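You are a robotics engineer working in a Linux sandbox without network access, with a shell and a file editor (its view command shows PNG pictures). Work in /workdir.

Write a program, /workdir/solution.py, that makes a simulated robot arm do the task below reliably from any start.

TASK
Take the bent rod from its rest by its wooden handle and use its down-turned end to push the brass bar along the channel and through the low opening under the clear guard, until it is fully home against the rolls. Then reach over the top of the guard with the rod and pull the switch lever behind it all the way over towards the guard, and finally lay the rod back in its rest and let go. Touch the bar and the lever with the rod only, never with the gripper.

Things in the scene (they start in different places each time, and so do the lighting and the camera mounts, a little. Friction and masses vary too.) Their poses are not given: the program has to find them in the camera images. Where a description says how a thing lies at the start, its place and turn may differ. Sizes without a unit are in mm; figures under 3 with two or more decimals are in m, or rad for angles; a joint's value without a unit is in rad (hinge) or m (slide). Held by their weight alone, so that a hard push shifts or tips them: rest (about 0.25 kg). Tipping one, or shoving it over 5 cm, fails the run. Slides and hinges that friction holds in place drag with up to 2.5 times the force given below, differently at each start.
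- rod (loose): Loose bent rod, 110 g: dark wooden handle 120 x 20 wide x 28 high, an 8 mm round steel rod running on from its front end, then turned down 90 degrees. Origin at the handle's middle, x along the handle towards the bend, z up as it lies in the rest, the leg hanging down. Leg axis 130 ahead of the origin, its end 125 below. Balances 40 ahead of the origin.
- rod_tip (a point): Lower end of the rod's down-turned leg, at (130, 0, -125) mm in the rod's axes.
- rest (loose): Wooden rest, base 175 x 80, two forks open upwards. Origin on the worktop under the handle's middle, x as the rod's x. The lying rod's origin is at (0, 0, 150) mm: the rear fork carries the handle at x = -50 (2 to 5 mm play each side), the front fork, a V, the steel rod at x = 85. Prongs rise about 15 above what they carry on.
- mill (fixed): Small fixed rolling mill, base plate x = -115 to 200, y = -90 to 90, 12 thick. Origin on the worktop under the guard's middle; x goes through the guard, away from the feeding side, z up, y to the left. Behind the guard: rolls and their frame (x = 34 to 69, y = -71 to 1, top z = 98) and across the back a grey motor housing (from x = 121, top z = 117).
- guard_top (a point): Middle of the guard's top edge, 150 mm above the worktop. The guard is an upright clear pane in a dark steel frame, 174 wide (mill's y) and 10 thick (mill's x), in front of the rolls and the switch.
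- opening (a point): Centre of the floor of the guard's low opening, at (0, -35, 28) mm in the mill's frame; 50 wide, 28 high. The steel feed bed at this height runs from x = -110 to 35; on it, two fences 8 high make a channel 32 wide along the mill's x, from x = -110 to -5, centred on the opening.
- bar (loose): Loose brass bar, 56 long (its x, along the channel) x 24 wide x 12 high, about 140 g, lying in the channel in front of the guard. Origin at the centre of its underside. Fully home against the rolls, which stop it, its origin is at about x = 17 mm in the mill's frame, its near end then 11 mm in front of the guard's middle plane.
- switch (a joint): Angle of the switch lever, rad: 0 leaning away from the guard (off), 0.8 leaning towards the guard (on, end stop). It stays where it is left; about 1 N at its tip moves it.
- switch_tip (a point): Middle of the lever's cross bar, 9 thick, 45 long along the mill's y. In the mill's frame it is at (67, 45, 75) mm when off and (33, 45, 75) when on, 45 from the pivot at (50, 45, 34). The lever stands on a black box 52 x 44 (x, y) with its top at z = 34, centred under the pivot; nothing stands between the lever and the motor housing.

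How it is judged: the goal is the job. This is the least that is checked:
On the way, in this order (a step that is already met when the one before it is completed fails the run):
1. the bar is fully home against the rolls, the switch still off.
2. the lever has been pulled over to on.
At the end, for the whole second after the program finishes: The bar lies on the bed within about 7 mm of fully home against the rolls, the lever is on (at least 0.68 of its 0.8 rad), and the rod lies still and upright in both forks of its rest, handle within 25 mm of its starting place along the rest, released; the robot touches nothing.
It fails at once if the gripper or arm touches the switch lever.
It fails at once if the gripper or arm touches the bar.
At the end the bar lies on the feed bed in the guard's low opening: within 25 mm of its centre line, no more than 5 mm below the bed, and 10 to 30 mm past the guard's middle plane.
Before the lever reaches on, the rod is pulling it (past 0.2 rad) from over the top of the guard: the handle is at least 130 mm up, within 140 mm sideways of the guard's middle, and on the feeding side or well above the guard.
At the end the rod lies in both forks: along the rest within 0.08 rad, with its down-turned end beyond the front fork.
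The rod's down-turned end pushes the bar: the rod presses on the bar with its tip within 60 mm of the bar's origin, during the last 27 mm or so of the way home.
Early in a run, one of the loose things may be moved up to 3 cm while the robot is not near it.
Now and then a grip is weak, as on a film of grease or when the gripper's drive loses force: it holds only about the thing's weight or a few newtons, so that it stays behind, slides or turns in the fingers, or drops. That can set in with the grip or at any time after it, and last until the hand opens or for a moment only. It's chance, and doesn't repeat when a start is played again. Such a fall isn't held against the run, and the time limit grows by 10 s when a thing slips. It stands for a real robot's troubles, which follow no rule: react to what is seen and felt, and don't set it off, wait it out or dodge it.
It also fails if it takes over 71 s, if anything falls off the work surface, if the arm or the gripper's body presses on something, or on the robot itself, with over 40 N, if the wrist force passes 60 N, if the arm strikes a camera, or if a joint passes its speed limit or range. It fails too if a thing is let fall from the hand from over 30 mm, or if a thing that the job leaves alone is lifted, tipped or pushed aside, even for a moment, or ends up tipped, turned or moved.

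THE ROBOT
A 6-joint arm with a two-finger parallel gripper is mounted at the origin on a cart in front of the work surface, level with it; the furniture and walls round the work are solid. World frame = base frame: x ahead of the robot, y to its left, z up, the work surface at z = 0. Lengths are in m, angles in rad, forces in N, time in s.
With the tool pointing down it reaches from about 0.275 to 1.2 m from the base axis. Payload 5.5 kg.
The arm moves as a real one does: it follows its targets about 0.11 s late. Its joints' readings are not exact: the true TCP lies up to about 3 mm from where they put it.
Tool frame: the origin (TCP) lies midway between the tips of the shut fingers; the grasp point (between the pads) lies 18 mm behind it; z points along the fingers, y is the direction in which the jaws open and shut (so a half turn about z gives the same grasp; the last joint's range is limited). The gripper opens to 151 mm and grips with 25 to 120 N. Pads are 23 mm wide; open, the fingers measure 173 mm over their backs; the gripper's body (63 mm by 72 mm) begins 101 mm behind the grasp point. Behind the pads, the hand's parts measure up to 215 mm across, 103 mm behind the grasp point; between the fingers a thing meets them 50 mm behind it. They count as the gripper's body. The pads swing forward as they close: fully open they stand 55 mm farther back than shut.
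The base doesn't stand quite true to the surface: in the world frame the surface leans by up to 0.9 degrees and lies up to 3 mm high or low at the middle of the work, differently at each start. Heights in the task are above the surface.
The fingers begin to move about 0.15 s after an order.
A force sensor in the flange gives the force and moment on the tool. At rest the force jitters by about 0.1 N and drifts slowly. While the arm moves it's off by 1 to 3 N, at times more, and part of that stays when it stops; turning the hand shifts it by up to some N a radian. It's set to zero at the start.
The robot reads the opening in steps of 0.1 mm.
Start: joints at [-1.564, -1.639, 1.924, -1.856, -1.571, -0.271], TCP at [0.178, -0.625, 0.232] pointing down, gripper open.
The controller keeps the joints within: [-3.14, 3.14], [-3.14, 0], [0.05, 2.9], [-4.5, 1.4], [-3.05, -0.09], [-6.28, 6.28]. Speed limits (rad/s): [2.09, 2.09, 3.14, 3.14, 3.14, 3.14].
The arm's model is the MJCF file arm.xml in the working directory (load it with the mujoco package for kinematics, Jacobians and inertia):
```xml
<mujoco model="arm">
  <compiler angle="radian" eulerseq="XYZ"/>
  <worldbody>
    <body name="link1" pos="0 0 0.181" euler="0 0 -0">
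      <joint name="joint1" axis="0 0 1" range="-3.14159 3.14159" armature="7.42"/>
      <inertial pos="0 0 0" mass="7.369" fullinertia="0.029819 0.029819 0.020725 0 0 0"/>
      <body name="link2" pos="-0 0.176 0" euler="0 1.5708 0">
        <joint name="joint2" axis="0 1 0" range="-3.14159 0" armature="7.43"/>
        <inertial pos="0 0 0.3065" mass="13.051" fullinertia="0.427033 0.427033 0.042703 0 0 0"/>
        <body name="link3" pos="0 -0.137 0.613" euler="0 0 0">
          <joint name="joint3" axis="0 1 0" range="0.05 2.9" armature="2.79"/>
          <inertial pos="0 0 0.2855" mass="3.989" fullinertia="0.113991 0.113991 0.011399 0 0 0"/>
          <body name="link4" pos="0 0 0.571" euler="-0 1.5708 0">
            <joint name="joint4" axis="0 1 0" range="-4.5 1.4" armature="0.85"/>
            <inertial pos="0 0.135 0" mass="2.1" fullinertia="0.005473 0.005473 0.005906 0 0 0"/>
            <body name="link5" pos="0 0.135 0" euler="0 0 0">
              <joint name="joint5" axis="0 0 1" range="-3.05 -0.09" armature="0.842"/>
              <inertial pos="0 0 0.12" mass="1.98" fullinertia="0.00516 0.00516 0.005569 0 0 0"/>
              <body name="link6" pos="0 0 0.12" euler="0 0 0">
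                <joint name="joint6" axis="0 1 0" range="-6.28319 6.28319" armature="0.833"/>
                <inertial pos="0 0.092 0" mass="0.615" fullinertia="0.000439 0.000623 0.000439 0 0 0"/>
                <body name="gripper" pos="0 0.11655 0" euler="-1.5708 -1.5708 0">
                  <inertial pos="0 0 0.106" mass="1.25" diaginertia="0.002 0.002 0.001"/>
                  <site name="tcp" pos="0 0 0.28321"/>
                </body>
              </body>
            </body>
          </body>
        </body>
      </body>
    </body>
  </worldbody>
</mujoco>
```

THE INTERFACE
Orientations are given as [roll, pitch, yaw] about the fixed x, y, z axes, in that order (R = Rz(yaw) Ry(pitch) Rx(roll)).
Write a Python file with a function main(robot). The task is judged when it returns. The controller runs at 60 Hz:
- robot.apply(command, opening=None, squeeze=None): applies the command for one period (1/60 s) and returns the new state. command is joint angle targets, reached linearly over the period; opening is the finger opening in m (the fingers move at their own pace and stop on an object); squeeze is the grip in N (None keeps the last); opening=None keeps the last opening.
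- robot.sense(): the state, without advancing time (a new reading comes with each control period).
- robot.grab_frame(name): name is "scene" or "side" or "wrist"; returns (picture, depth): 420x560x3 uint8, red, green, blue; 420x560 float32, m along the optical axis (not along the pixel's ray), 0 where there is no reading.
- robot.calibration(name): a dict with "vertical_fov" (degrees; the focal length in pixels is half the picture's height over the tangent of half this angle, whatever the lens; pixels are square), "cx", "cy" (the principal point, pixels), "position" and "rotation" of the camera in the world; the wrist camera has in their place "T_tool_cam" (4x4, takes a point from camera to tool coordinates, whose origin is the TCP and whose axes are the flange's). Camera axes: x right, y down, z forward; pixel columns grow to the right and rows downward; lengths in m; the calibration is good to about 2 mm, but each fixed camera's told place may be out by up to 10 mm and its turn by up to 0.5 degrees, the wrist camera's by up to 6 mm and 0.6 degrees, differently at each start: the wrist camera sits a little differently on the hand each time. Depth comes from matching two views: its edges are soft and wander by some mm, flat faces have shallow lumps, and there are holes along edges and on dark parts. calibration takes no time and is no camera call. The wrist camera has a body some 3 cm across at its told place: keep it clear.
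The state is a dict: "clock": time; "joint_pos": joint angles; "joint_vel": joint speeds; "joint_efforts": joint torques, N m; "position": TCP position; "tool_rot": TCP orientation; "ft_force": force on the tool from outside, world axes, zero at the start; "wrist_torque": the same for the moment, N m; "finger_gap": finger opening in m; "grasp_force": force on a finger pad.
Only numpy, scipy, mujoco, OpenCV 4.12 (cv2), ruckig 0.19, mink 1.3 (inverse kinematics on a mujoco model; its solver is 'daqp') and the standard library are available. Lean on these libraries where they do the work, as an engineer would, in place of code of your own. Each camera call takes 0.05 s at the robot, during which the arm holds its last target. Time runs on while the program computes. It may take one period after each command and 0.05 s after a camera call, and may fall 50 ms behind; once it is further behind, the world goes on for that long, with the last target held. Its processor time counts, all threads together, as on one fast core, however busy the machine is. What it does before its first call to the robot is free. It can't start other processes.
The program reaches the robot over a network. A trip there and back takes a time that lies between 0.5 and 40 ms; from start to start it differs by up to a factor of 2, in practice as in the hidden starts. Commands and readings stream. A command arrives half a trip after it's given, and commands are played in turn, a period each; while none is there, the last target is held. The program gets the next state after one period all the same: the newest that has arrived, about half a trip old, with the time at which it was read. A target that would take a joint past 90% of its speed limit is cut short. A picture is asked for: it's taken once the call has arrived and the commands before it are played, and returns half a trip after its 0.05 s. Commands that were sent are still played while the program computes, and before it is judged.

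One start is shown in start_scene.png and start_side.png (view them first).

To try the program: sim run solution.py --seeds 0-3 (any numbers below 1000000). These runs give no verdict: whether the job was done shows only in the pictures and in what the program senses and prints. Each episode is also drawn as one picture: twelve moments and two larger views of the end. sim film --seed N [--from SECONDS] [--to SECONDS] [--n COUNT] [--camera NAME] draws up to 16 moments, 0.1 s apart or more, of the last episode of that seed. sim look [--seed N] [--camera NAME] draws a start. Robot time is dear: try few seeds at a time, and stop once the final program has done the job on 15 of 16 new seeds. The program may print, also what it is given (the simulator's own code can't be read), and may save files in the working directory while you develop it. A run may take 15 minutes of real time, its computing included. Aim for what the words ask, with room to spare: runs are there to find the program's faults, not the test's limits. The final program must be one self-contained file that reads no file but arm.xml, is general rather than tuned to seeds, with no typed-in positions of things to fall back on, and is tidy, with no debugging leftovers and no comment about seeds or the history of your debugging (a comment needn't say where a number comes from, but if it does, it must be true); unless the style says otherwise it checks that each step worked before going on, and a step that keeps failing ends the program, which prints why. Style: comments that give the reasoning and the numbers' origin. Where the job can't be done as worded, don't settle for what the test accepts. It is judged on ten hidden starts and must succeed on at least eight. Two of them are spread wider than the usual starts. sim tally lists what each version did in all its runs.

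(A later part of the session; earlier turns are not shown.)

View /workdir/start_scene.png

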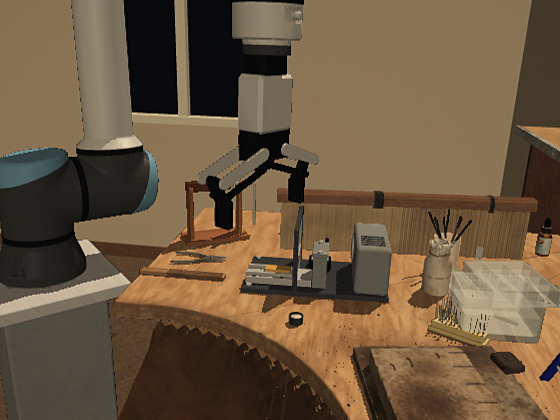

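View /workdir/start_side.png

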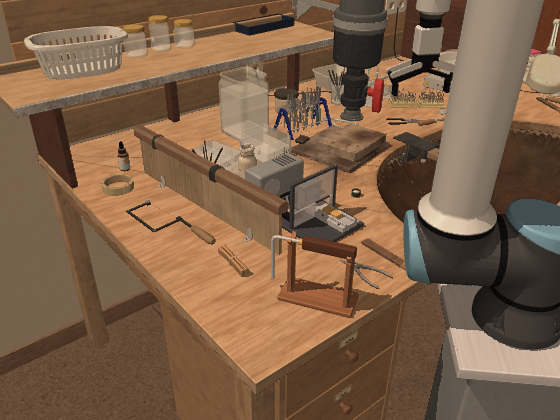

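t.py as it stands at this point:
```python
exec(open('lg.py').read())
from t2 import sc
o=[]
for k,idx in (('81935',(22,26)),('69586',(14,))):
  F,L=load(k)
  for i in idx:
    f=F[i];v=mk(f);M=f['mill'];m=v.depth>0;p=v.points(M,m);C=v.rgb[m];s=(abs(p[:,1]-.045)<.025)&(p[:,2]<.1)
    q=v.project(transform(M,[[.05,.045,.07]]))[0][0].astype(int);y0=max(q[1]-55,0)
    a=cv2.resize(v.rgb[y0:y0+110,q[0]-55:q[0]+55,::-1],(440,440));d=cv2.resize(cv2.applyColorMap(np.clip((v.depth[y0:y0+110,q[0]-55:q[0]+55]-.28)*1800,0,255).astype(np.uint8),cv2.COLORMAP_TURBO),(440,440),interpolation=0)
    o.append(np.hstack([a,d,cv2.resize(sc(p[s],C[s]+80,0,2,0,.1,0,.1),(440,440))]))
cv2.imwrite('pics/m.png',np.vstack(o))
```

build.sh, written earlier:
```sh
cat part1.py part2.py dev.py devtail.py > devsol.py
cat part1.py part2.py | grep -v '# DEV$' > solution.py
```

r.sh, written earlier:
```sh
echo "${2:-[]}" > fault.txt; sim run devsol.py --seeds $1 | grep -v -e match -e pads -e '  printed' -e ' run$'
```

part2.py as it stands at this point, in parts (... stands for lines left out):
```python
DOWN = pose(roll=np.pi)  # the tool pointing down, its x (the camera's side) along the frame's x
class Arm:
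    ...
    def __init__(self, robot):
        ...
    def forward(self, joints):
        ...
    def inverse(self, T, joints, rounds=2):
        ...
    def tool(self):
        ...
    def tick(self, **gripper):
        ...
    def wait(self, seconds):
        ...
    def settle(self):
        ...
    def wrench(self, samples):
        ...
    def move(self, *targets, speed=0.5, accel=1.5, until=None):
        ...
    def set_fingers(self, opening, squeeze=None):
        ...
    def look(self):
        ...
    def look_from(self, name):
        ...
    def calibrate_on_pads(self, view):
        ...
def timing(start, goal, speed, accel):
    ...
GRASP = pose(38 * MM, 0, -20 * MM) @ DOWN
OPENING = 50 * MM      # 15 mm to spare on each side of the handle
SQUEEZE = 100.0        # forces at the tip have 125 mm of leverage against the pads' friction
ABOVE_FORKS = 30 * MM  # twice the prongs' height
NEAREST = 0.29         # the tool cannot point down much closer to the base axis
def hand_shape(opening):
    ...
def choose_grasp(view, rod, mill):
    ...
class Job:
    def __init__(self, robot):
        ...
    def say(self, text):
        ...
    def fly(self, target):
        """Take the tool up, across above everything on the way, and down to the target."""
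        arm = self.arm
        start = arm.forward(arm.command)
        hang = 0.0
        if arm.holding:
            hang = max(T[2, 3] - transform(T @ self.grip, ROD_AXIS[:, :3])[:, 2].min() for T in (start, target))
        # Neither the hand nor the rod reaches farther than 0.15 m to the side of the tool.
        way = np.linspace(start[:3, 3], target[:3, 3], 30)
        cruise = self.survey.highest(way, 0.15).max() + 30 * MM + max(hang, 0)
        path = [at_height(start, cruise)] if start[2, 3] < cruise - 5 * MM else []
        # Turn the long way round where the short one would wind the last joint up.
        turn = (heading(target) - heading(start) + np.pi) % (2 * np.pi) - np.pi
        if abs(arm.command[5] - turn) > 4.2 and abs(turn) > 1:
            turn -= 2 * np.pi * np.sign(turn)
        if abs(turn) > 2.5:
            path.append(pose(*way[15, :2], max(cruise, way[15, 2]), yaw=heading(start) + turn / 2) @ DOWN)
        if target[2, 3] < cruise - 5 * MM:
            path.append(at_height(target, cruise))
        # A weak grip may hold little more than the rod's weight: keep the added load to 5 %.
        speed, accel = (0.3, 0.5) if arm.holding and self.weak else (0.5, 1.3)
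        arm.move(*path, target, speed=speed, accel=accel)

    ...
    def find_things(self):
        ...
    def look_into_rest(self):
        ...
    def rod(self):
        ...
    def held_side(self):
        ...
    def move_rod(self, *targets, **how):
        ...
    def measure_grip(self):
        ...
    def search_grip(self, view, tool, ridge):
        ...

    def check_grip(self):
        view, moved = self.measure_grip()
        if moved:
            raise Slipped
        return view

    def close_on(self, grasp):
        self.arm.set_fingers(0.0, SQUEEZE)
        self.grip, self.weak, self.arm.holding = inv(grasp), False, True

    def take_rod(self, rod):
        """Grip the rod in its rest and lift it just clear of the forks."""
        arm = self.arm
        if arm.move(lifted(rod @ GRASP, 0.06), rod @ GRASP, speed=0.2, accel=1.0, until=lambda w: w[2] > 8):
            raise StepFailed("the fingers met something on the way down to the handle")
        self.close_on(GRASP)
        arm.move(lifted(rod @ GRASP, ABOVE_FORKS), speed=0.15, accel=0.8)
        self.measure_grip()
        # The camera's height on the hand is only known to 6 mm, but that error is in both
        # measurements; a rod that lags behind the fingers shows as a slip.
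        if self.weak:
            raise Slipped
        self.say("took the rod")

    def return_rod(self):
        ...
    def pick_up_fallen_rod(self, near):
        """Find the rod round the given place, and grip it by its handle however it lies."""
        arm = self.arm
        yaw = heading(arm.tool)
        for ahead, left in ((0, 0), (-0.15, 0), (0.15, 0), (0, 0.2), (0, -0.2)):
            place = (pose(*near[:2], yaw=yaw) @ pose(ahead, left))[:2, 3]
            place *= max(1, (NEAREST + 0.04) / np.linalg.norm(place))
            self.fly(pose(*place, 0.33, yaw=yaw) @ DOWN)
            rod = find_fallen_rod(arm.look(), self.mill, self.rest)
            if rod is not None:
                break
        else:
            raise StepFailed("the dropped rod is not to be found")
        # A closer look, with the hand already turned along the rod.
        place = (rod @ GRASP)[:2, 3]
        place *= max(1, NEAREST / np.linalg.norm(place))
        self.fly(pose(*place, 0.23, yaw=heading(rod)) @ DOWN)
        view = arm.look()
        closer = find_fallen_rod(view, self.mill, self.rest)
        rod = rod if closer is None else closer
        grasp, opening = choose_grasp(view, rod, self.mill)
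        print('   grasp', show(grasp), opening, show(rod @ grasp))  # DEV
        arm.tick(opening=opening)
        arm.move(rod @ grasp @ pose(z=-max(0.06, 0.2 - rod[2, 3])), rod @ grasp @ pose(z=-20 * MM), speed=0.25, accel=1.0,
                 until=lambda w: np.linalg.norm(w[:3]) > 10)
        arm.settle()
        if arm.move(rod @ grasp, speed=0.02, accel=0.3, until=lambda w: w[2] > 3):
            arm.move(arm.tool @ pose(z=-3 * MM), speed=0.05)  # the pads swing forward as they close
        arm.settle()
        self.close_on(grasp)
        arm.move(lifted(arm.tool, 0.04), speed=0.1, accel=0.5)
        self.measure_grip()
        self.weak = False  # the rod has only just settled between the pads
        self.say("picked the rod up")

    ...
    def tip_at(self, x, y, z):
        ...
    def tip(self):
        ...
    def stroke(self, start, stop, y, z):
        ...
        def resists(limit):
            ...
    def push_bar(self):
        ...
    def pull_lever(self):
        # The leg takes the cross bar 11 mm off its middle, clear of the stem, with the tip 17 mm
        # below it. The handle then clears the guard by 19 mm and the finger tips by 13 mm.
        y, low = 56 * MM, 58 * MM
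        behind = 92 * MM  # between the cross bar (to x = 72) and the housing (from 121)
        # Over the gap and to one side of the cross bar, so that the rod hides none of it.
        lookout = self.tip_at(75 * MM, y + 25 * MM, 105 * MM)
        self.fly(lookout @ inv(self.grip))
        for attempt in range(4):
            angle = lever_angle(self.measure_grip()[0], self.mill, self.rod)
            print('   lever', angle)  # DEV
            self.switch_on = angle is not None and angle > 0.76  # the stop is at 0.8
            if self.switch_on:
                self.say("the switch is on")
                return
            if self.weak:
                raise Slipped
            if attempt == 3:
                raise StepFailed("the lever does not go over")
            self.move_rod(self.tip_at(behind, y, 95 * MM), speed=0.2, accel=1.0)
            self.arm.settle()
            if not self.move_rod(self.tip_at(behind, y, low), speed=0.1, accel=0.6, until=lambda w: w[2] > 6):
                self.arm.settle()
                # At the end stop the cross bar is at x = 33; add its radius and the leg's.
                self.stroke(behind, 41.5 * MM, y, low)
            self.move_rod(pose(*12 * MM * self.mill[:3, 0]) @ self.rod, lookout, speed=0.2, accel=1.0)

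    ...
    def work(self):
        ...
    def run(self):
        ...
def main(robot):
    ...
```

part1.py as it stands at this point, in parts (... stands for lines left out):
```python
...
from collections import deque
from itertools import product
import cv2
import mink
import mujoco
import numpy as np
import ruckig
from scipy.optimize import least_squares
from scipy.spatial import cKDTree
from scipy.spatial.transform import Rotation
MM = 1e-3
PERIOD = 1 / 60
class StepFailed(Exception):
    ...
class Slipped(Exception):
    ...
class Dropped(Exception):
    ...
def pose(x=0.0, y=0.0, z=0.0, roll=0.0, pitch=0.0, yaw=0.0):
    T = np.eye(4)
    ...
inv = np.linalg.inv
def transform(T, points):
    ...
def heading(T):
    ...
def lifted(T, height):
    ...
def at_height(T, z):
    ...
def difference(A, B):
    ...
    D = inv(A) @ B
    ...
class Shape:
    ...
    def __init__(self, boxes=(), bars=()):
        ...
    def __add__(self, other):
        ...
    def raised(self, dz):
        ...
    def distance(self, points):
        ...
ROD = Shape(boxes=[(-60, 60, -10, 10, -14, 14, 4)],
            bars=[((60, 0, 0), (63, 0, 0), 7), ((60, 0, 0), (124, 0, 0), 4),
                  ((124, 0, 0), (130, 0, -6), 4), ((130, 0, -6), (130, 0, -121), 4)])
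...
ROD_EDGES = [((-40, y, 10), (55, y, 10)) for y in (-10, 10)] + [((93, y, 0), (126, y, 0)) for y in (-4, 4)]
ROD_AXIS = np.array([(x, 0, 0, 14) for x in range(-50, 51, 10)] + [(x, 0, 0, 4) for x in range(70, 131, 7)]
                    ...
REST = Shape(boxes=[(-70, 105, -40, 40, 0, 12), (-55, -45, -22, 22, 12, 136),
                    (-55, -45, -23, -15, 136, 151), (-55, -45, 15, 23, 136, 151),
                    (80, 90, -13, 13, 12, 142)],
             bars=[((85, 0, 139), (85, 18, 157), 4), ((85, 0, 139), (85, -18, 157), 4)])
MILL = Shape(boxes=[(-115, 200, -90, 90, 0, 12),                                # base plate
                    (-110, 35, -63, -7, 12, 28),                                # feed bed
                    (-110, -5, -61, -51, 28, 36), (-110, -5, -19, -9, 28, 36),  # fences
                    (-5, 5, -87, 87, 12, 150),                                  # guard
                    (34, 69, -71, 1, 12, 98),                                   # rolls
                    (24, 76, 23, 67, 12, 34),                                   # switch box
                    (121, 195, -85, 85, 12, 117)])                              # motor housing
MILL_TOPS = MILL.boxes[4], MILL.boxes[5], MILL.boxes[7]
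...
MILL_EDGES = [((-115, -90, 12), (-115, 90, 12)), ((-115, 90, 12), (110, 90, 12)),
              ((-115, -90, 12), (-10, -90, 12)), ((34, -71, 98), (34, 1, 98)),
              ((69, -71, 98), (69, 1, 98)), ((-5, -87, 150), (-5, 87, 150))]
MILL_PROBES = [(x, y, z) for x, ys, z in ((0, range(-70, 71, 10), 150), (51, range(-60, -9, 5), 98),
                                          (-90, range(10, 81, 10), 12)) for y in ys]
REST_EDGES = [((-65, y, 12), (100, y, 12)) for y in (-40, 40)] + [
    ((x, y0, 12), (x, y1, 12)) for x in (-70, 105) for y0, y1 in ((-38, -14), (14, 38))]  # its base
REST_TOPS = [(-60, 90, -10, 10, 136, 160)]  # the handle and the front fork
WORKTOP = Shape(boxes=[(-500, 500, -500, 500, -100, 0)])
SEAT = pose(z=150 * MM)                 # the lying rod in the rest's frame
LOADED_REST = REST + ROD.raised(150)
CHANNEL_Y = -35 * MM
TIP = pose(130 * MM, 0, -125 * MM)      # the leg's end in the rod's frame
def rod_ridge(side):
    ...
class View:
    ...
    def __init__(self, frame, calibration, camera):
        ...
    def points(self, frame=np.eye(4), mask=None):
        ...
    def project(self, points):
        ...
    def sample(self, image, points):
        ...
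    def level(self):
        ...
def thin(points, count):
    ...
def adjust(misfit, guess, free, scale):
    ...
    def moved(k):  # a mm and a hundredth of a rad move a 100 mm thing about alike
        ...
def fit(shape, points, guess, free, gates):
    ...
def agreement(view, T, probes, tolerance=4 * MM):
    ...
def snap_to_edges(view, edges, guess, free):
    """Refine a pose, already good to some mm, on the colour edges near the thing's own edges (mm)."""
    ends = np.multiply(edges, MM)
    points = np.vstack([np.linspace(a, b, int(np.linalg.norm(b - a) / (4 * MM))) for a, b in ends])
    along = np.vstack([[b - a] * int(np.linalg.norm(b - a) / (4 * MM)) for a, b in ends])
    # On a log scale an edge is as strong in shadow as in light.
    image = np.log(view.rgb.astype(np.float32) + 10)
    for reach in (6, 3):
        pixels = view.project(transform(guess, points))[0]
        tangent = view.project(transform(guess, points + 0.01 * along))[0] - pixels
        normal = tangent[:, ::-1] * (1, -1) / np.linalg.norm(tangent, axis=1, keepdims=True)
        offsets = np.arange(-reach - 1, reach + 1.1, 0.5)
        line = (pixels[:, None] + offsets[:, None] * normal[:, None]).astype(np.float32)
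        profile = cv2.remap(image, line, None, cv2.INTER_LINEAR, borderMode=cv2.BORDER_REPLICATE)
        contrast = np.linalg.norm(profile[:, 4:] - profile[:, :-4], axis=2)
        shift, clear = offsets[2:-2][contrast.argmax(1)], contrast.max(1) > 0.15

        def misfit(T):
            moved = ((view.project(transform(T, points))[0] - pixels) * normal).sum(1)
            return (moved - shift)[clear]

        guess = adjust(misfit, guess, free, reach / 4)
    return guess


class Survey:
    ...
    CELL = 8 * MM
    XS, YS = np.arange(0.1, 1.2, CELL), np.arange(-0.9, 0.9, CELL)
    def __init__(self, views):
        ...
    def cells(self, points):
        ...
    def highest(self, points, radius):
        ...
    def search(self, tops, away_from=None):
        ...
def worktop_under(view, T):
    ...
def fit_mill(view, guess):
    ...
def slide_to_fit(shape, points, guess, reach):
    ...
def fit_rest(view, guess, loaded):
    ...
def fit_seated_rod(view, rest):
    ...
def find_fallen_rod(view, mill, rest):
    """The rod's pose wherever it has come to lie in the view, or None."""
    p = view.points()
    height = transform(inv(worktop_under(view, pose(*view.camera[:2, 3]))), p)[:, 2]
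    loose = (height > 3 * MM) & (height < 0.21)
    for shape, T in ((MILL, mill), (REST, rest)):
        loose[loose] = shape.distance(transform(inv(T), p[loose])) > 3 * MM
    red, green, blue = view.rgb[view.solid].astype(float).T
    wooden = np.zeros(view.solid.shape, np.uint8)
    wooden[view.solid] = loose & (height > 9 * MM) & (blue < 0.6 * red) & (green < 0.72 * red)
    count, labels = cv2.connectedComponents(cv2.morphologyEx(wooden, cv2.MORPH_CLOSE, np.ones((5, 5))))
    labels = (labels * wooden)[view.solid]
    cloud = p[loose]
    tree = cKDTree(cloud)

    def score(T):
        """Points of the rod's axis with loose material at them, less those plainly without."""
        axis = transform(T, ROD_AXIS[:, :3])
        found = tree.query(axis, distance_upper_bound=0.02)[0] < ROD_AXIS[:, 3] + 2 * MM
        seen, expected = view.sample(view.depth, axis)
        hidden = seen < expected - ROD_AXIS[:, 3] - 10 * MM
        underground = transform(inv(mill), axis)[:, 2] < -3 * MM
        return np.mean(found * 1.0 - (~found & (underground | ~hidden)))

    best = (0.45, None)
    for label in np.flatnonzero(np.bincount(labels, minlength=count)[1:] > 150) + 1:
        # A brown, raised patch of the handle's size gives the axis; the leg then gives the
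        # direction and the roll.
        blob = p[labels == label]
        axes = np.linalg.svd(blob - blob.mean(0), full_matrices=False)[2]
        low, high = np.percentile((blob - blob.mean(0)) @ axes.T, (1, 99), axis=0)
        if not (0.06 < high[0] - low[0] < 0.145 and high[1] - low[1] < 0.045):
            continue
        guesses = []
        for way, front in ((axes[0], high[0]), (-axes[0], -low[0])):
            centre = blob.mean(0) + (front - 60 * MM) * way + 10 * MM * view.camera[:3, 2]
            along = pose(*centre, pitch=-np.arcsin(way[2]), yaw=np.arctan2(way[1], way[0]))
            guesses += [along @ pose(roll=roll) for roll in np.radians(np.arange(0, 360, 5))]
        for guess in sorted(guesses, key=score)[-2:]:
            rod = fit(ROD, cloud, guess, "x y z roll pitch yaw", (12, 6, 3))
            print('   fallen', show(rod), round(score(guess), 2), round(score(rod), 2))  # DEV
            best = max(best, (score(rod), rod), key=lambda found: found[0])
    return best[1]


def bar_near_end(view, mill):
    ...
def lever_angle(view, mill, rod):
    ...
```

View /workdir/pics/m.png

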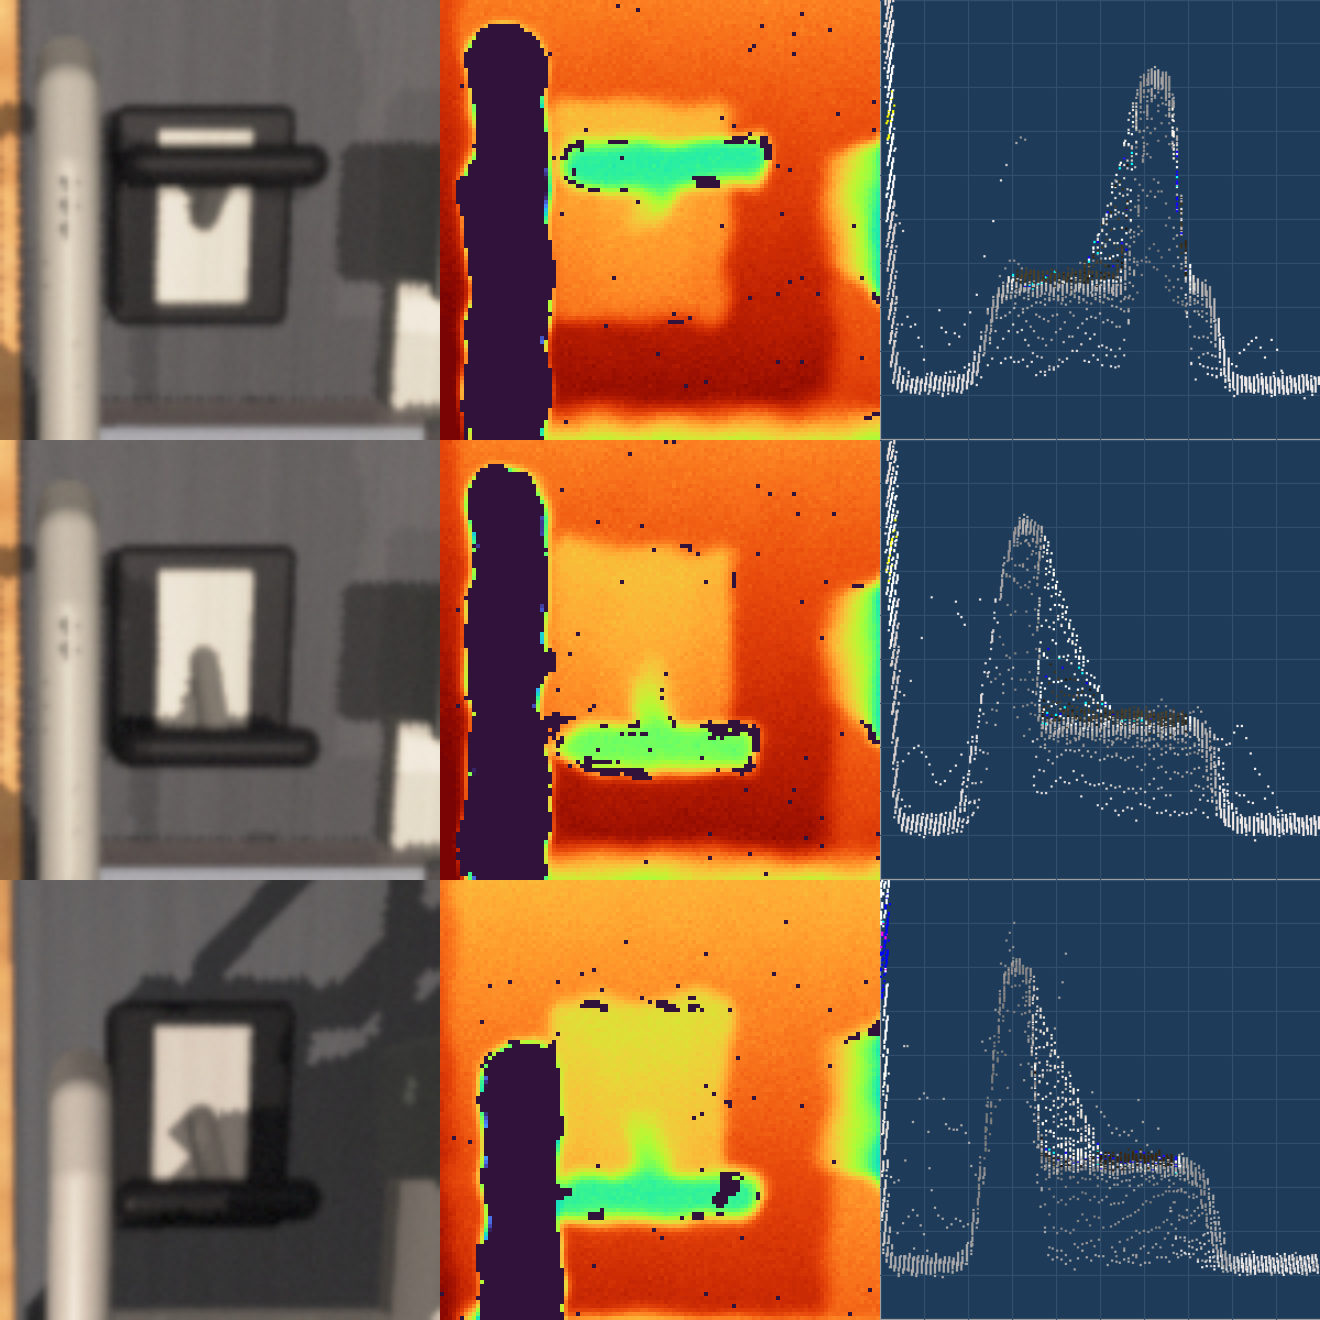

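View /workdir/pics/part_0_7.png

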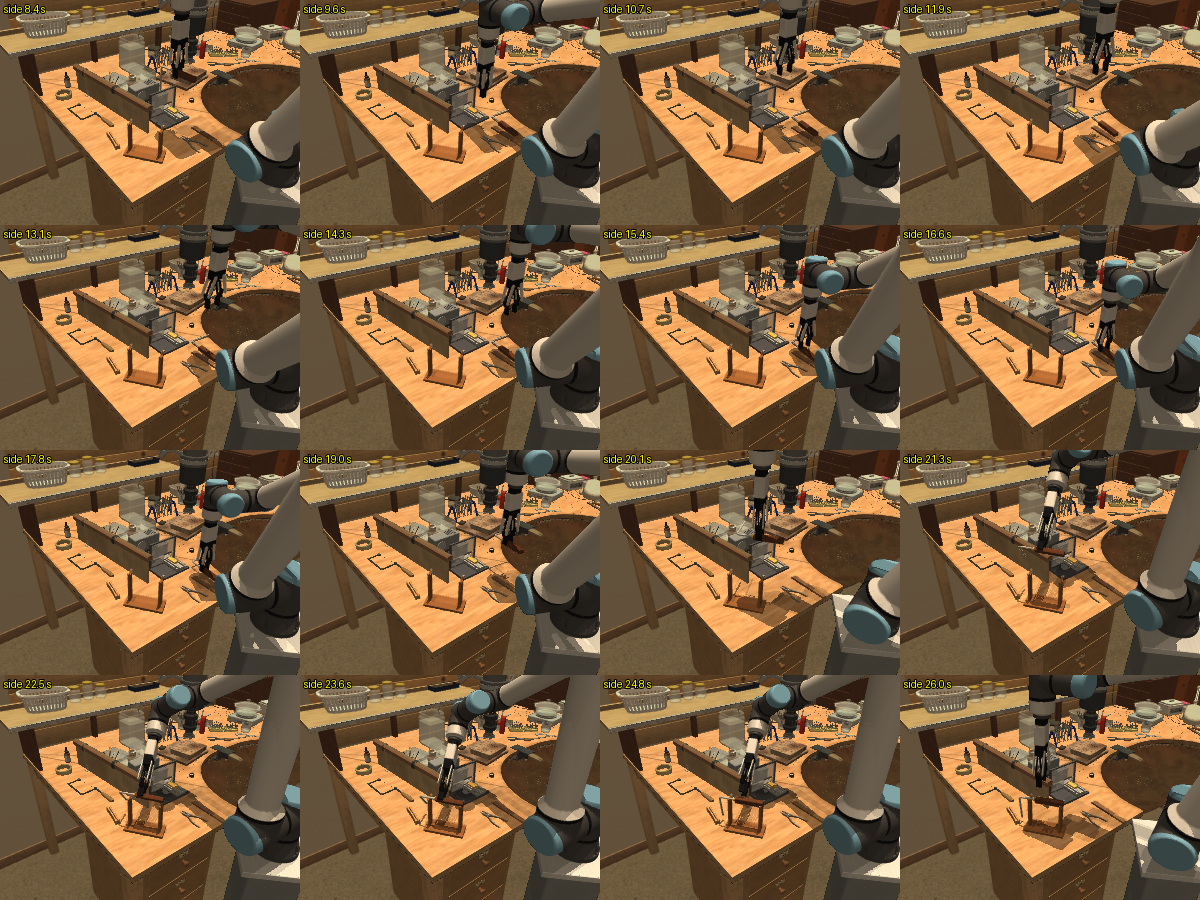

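```bash
cd /workdir; python - <<'E'
s=open('part2.py').read()
s=s.replace('''    def close_on(self, grasp):
        self.arm.set_fingers(0.0, SQUEEZE)
        self.grip, self.weak, self.arm.holding = inv(grasp), False, True
''','''    def grip_and_lift(self, grasp, height):
        """Close on the handle, lift, and look how the rod sits.

        The pads move forward as they tighten and would press the rod onto what it lies on, so the
        full squeeze comes only once it is off.
        """
        arm = self.arm
        arm.set_fingers(0.0, 30.0)
        self.grip, self.weak, arm.holding = inv(grasp), False, True
        arm.move(lifted(arm.forward(arm.command), height), speed=0.15, accel=0.6)
        arm.set_fingers(0.0, SQUEEZE)
        self.measure_grip()
''')
s=s.replace('''        self.close_on(GRASP)
        arm.move(lifted(rod @ GRASP, ABOVE_FORKS), speed=0.15, accel=0.8)
        self.measure_grip()
''','''        self.grip_and_lift(GRASP, ABOVE_FORKS)
''').replace('''        self.close_on(grasp)
        arm.move(lifted(arm.tool, 0.04), speed=0.1, accel=0.5)
        self.measure_grip()
''','''        self.grip_and_lift(grasp, 40 * MM)
''')
s=s.replace('''        # A weak grip may hold little more than the rod's weight: keep the added load to 5 %.
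        speed, accel = (0.3, 0.5) if arm.holding and self.weak else (0.5, 1.3)
''','''        # A rod that slips out flies on at the hand's speed, and the bench's edge is near. A weak
        # grip may hold little more than the rod's weight: keep the added load to 5 %.
        speed, accel = (0.28, 0.5 if self.weak else 1.2) if arm.holding else (0.5, 1.3)
''')
s=s.replace("((0, 0), (-0.15, 0), (0.15, 0), (0, 0.2), (0, -0.2))","((-0.06, 0), (0.1, 0), (-0.2, 0), (-0.06, 0.25), (-0.06, -0.25))")
s=s.replace("angle > 0.76","angle > 0.74")
open('part2.py','w').write(s)
E
sh build.sh; sh r.sh 8 "[[13.3,.35,.03]]"; sh r.sh 9 "[[21.2,.35,.03]]"; sh r.sh 10 "[[12.9,.8,.004]]"
```

```text
seed 8: ran (58.29 s, 2.03 s of it while the program computed)
  peaks (forces smoothed over 0.04 s; joint_speed as a share of its limit): {'wrist_N': 8.08, 'joint_speed': 0.52}
      3.4 s  found the mill and the rest
       beside 0 1.0 [-50.781  -0.511  -0.753  84.218   0.062  -0.801]
       rest [466.4 -41.    3.5  -0.8   0.3 -10.4] 1.0 rod [ -0.8  -0.3 149.2  -0.    0.    0.2]
      7.0 s  took the rod
       bar -0.064
     13.9 s  the rod is out of the fingers
       fallen [ 310.3 -248.5    3.1  -88.6   -0.5  130.2] 0.34 0.34
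       fallen [ 314.  -245.9    2.9  -85.1   -1.   139.3] 0.34 0.09
       fallen [ 244.5 -273.5   52.6    3.7  -37.1  -40.8] 0.62 1.0
       fallen [ 241.5 -278.5   52.8   -4.1  -37.2  -33.5] 0.81 1.0
       fallen [404.7 -62.4  65.4  25.5 -86.5  87. ] 0.28 -0.06
       fallen [405.9 -64.7  66.2  36.1 -87.3  83.1] 0.28 -0.16
       fallen [ 303.7 -241.8    2.8  -93.7   -0.7  135.3] 0.22 0.22
       fallen [ 317.  -249.1    2.7  -89.7   -1.1  132.4] 0.25 0.25
       fallen [ 242.  -277.2   51.9   -3.6  -37.4  -34.6] 0.62 1.0
       fallen [ 242.  -277.2   51.9   -3.6  -37.4  -34.6] 0.78 1.0
       fallen [409.2 -66.2  42.6 -11.5 -83.1 178.8] 0.19 0.0
       fallen [409.5 -66.2  42.2 -11.3 -82.9 178.7] 0.19 -0.03
       grasp [ 28.    0.  -17.3 180.   30.    0. ] 0.05 [ 268.4 -296.7   55.2  177.1   -7.4  -36.4]
       grip [ 28.7  -0.  -15.7 180.   29.9   0. ] 1.0 0.01647 102
     22.0 s  picked the rod up
       rest again [-1.3 -3.5 -0.3  0.   0.1  0.6] 1.0
       laid [ 0.   0.1 -1.2  0.   0.  -0. ]
     29.2 s  laid the rod in the rest
       beside 0 0.97 [-51.298  -2.981  -0.524  83.701  -3.209  -0.986]
       rest [466.7 -41.5   3.4  -0.8   0.3 -11. ] 1.0 rod [ -1.3  -3.1 149.3   0.    0.2  -0.1]
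     32.8 s  took the rod
       bar -0.026000000000000002
       stroke end [-13.814 -34.896  31.595]
       bar -0.012
     40.5 s  the bar is home
       lever 0.07525575029998488
       stroke end [37.129 55.95  58.352]
       lever 0.8237305115469568
     49.6 s  the switch is on
       rest again [-1.4 -4.3 -0.1  0.   0.   0.1] 1.0
       laid [ 0.   0.1 -1.2  0.  -0.   0. ]
     56.3 s  laid the rod in the rest
       beside 0 1.0 [-51.356  -3.755  -0.692  83.641  -2.882  -1.203]
       rest [466.5 -43.5   3.5  -0.8   0.3 -11.1] 1.0 rod [ -1.4  -3.4 149.1  -0.    0.2   0.4]
     56.6 s  done: bar home, switch on, rod in its rest
    log 94140
seed 8 drawn, picture: /workdir/pics/film_12_8.png
seed 9: ran (76.38 s, 1.99 s of it while the program computed)
  peaks (forces smoothed over 0.04 s; joint_speed as a share of its limit): {'wrist_N': 7.33, 'joint_speed': 0.65}
      3.5 s  found the mill and the rest
       beside 0 1.0 [-50.109  -0.266   0.073  84.891   0.      0.036]
       rest [442.8  -4.6   0.   -0.9   0.1 -15.9] 1.0 rod [ -0.1  -0.2 150.1  -0.    0.    0.1]
      7.0 s  took the rod
       bar -0.0655
       stroke end [-14.217 -34.922  31.688]
       bar -0.012
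     16.2 s  the bar is home
       lever 0.05703514688843714
     21.9 s  the rod is out of the fingers
       fallen [ 575.3 -206.1  148.     4.5    0.1  -40.7] 0.34 0.34
       fallen [ 575.2 -206.2  148.     3.9    0.1  -40.6] 0.34 0.34
       fallen [ 441.5 -249.6   65.9    2.5  -47.8  -45. ] 0.5 0.78
       fallen [ 441.5 -249.6   65.9    2.5  -47.8  -45. ] 0.59 0.78
       fallen [ 229.1 -161.2   -2.7 -176.9   -0.1  -42.3] 0.47 0.03
       fallen [ 229.1 -161.1   -2.7 -177.    -0.1  -42.3] 0.47 0.03
       fallen [ 443.5 -246.9   65.2    0.5  -48.7  -44.8] 0.53 1.0
       fallen [ 446.  -244.4   65.6    8.4  -48.2  -50.1] 0.62 1.0
       grasp [ 23.9   0.  -14.1 180.   45.    0. ] 0.05 [ 462.3 -265.4   73.8 -179.7   -3.7  -44.4]
     29.4 s  picked the rod up
       rest again [ 0.1 -2.3 -0.1 -0.1  0.   0.3] 1.0
       laid [-0.  -0.   0.2 -0.   0.  -0. ]
     36.5 s  laid the rod in the rest
       beside 0 1.0 [-48.169  -2.411   0.053  86.83   -2.06    0.106]
       rest [443.   -4.5   0.   -0.9   0.1 -16. ] 1.0 rod [  1.8  -2.3 150.1   0.   -0.    0.1]
     40.2 s  took the rod
       bar -0.0115
     42.9 s  the bar is home
       lever 0.13322843010338675
       grip [ 34.8   0.  -16.  180.    8.7   0. ] 1.0 0.01586 104
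     48.7 s  the rod slipped in the fingers: back to the rest for a fresh grip
       rest again [-0.1 -2.5 -0.1 -0.   0.   0.4] 1.0
       laid [-0.  -0.   0.1 -0.   0.   0. ]
     56.4 s  laid the rod in the rest
       beside 0 1.0 [-48.954  -1.389   0.173  86.046  -1.143   0.056]
       rest [443.2  -4.5  -0.1  -0.9   0.  -16.1] 1.0 rod [  1.   -1.3 150.1  -0.    0.    0.1]
     59.7 s  took the rod
       lever 0.2737614375984497
       stroke end [38.251 55.955 58.406]
       lever 0.7992522716384871
     67.9 s  the switch is on
       rest again [-0.1 -2.6  0.1 -0.   0.1  0.5] 1.0
       laid [-0.  -0.   0.2  0.   0.   0. ]
     74.4 s  laid the rod in the rest
       beside 0 1.0 [-49.149  -1.544   0.118  85.849  -0.88    0.223]
       rest [443.2  -4.6  -0.   -0.9   0.  -16.1] 1.0 rod [  0.9  -1.3 150.2   0.   -0.    0.3]
     74.7 s  done: bar home, switch on, rod in its rest
    log 03027
seed 9 drawn, picture: /workdir/pics/film_13_9.png
seed 10: ran (22.21 s, 0.88 s of it while the program computed)
  peaks (forces smoothed over 0.04 s; joint_speed as a share of its limit): {'wrist_N': 3.16, 'joint_speed': 0.66}
      3.7 s  found the mill and the rest
       beside 0 1.0 [-51.665   0.095   0.662  83.334   0.265   0.182]
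       rest [545.9  72.   -1.    0.2   0.5  -7.2] 1.0 rod [ -1.7   0.2 150.5   0.    0.2   0.1]
      7.2 s  took the rod
       bar -0.0675
     13.6 s  the rod is out of the fingers
    Stopped: the dropped rod is not to be found
    log 75992
seed 10 drawn, picture: /workdir/pics/film_14_10.png
```

```bash
cd /workdir; python - <<'E'
exec(open('lg.py').read())
F,L=load('75992');n=len(F);print(n);sheet(F,range(n-7,n))
o=[]
for k in ('94140','03027'):
    F,L=load(k);i=len(F)-3;v=mk(F[i]);R,sh=fit_rest(v,F[i]['rest'],False)
    o.append(overlay(v,[(REST,R,(255,255,0)),(REST,F[i]['rest'],(0,0,255))],3)[:900,400:1200])
cv2.imwrite('pics/m2.png',np.hstack(o))
E
```

View /workdir/pics/m.png

View /workdir/pics/m2.png

View /workdir/pics/film_13_9.png

```text
15
```

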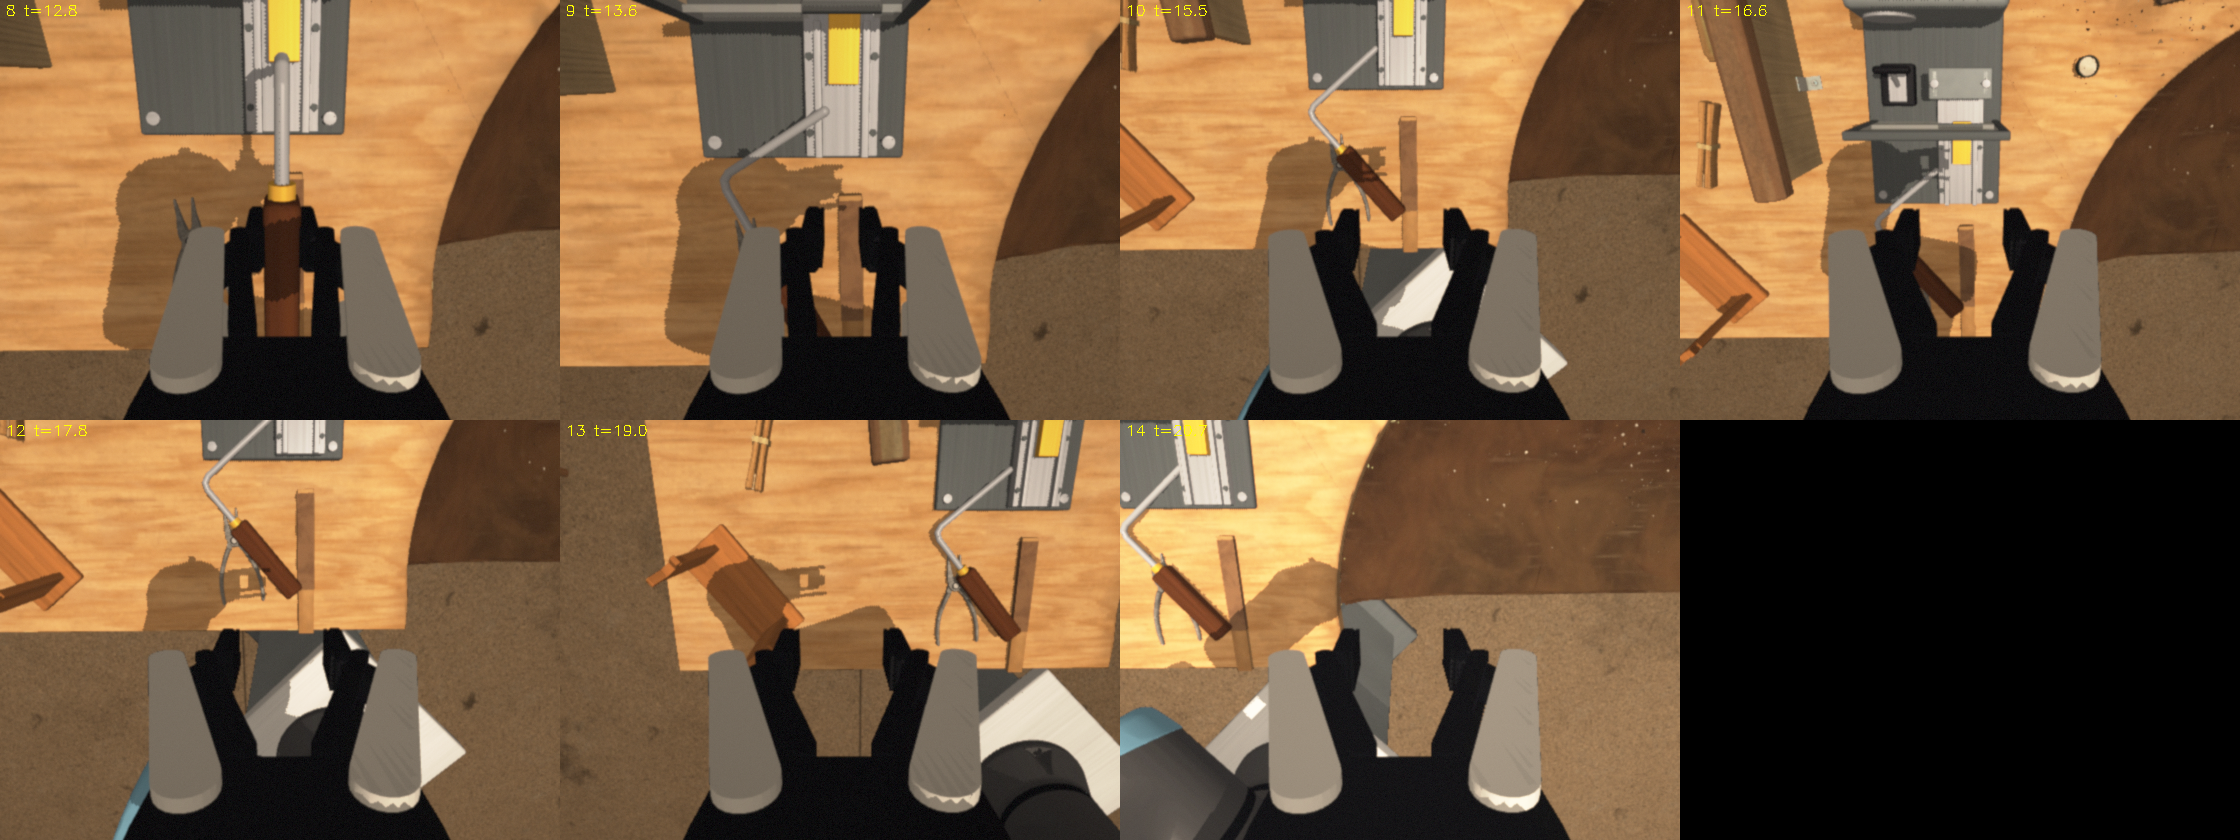

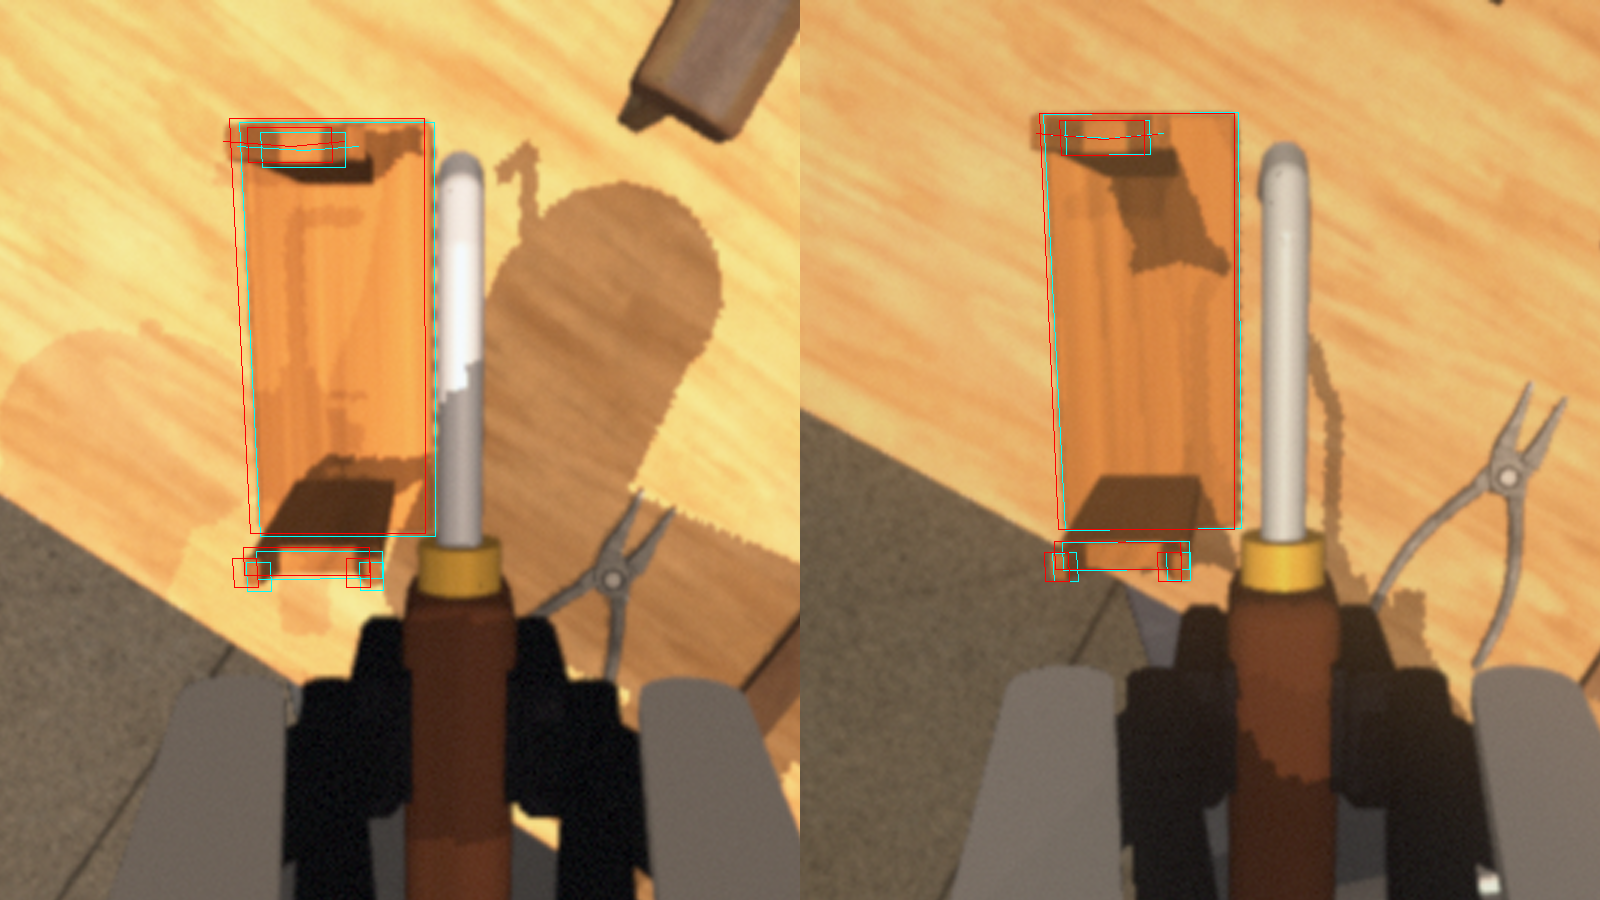

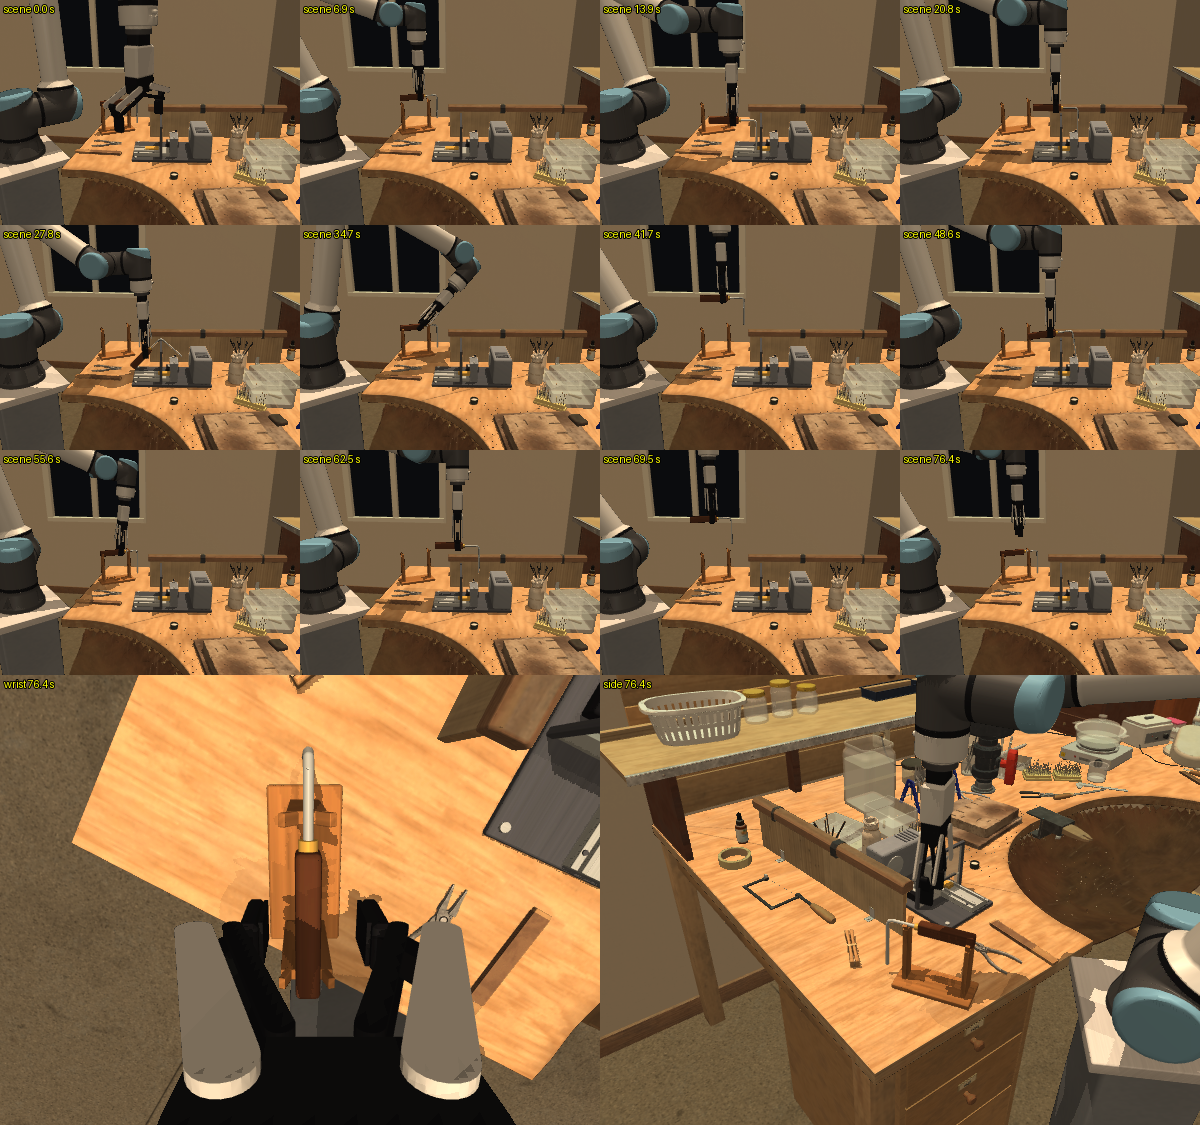

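```bash
cd /workdir; python - <<'E'
s=open('part1.py').read()
s=s.replace("(height > 9 * MM) & (blue","(height > 15 * MM) & (blue")
s=s.replace('''    for reach in (6, 3):
        pixels = view.project(transform(guess, points))[0]
''','''    # An edge with something much nearer within 5 pixels of it may be hidden: leave it out.
    nearest = cv2.erode(np.where(view.depth > 0, view.depth, 9).astype(np.float32), np.ones((11, 11)))
    for reach in (6, 3):
        pixels = view.project(transform(guess, points))[0]
        seen, expected = view.sample(nearest, transform(guess, points))
''').replace("shift, clear = offsets[2:-2][contrast.argmax(1)], contrast.max(1) > 0.15","shift = offsets[2:-2][contrast.argmax(1)]\n        clear = (contrast.max(1) > 0.15) & (seen > expected - 40 * MM)")
open('part1.py','w').write(s)
E
cat > t.py <<'E'
exec(open('lg.py').read())
F,L=load('75992')
for i in (10,12,13):
    t=time.process_time();v=mk(F[i]);r=find_fallen_rod(v,F[i]['mill'],F[i]['rest']);print(i,time.process_time()-t)
    if r is not None:
        try: g,o=choose_grasp(v,r,F[i]['mill']);print(show(g),o,show(r@g),time.process_time()-t)
        except StepFailed as e:print(e)
for k in ('69586','274.6253','81935','94140','03027'):
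    F,L=load(k)
    for i,f in enumerate(F[:-1]):
        if f['rest'] is None or f['grip'] is None or f['st']['finger_gap']>.03:continue
        rod=f['T']@f['grip']
        if np.linalg.norm(rod[:3,3]-(f['rest']@SEAT)[:3,3])<.04:
            v=mk(f);R=snap_to_edges(v,REST_EDGES,worktop_under(v,f['rest']),'x y yaw')
            s=''
            if F[i+1]['st']['finger_gap']>.04:
                v2=mk(F[i+1]);R2,_=fit_rest(v2,f['rest'],True);import io,contextlib
                with contextlib.redirect_stdout(io.StringIO()): r2=fit_seated_rod(v2,R2)
                s=show(inv(R2@SEAT)@r2)
            print(k,i,'rod in hover-fit rest',show(inv(R@SEAT)@rod),'then',s)
E
export OMP_NUM_THREADS=1 OPENBLAS_NUM_THREADS=1; python t.py
```

```text
   fallen [ 299.9 -161.3   18.9  -87.7    0.7   -3.5] 0.81 1.0
   fallen [ 299.8 -161.2   18.9  -87.7    0.7   -3.4] 1.0 1.0
10 0.115981683
[ 38.   7.  -0. -90.   0.   0.] 0.05 [ 337.7 -163.3   11.5 -177.7    0.7   -3.5] 0.166759991
   fallen [ 300.1 -159.5   19.3  -88.4    1.4   -4.5] 0.84 1.0
   fallen [ 299.  -160.3   19.2  -88.     1.1   -3.8] 1.0 1.0
12 0.11746179700000003
[ 38.   7.  -0. -90.   0.   0.] 0.05 [ 337.8 -162.3   11.4 -178.4    1.4   -4.5] 0.167257243
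   fallen [ 303.9 -156.4   18.6  -88.8    1.3   -6.5] 0.88 1.0
   fallen [ 303.7 -156.5   18.6  -88.7    1.2   -6.4] 0.94 1.0
13 0.11748618799999999
[ 38.   7.  -0. -90.   0.   0.] 0.05 [ 341.5 -160.5   10.8 -178.8    1.3   -6.5] 0.165150499
69586 5 rod in hover-fit rest [ 0.   0.2 29.9  0.   0.1 -0.1] then 
69586 16 rod in hover-fit rest [-0.8  0.8 30.   0.   0.1 -1. ] then [-1.   0.8 -0.  -0.   0.2 -0.7]
274.6253 5 rod in hover-fit rest [-1.   0.1 29.5  0.  -0.  -0.1] then 
274.6253 16 rod in hover-fit rest [-1.2  2.1 30.2  0.  -0.  -0.4] then [-1.1  1.8 -0.8 -0.  -0.1 -0.2]
81935 5 rod in hover-fit rest [-0.9  0.2 30.5 -0.   0.2 -0.1] then 
81935 12 rod in hover-fit rest [  0.7   2.4  30.6 -40.   -0.2  -0.6] then [ 1.7  0.9  1.3 -0.   0.6 -1. ]
81935 14 rod in hover-fit rest [ 1.1  0.7 30.9 -0.   0.5 -1.1] then 
81935 28 rod in hover-fit rest [-0.7 -0.3 29.6  0.   0.   0.1] then [-0.2 -0.7  0.8  0.   0.2  0.7]
94140 5 rod in hover-fit rest [-0.9 -0.8 29.5 -0.   0.1 -0.2] then 
94140 15 rod in hover-fit rest [-4.2 -3.7 30.1  0.4  0.2 -0.2] then [-0.9 -2.8 -0.7  0.   0.2 -0.5]
94140 17 rod in hover-fit rest [-1.6 -2.7 29.6  0.   0.2 -0.3] then 
94140 29 rod in hover-fit rest [-1.5 -4.  30.2  0.   0.1 -0. ] then [-1.1 -2.9 -0.9 -0.   0.  -0.2]
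03027 5 rod in hover-fit rest [ 0.1 -1.1 29.9  0.   0.   0. ] then 
03027 19 rod in hover-fit rest [ 0.2 -0.8 29.7  0.4  0.  -0.6] then [ 1.8 -2.   0.1  0.   0.  -0.1]
03027 21 rod in hover-fit rest [ 2.4 -2.8 30.1  0.   0.  -0.1] then 
03027 27 rod in hover-fit rest [-0.4 -0.6 29.8  0.1  0.  -0.3] then [ 1.2 -1.   0.1 -0.   0.1 -0.2]
03027 29 rod in hover-fit rest [ 1.8 -1.8 30.  -0.   0.1 -0.3] then 
03027 36 rod in hover-fit rest [ 0.4 -0.5 29.8 -0.  -0.  -0.3] then [ 1.  -1.   0.2  0.  -0.  -0.1]
```

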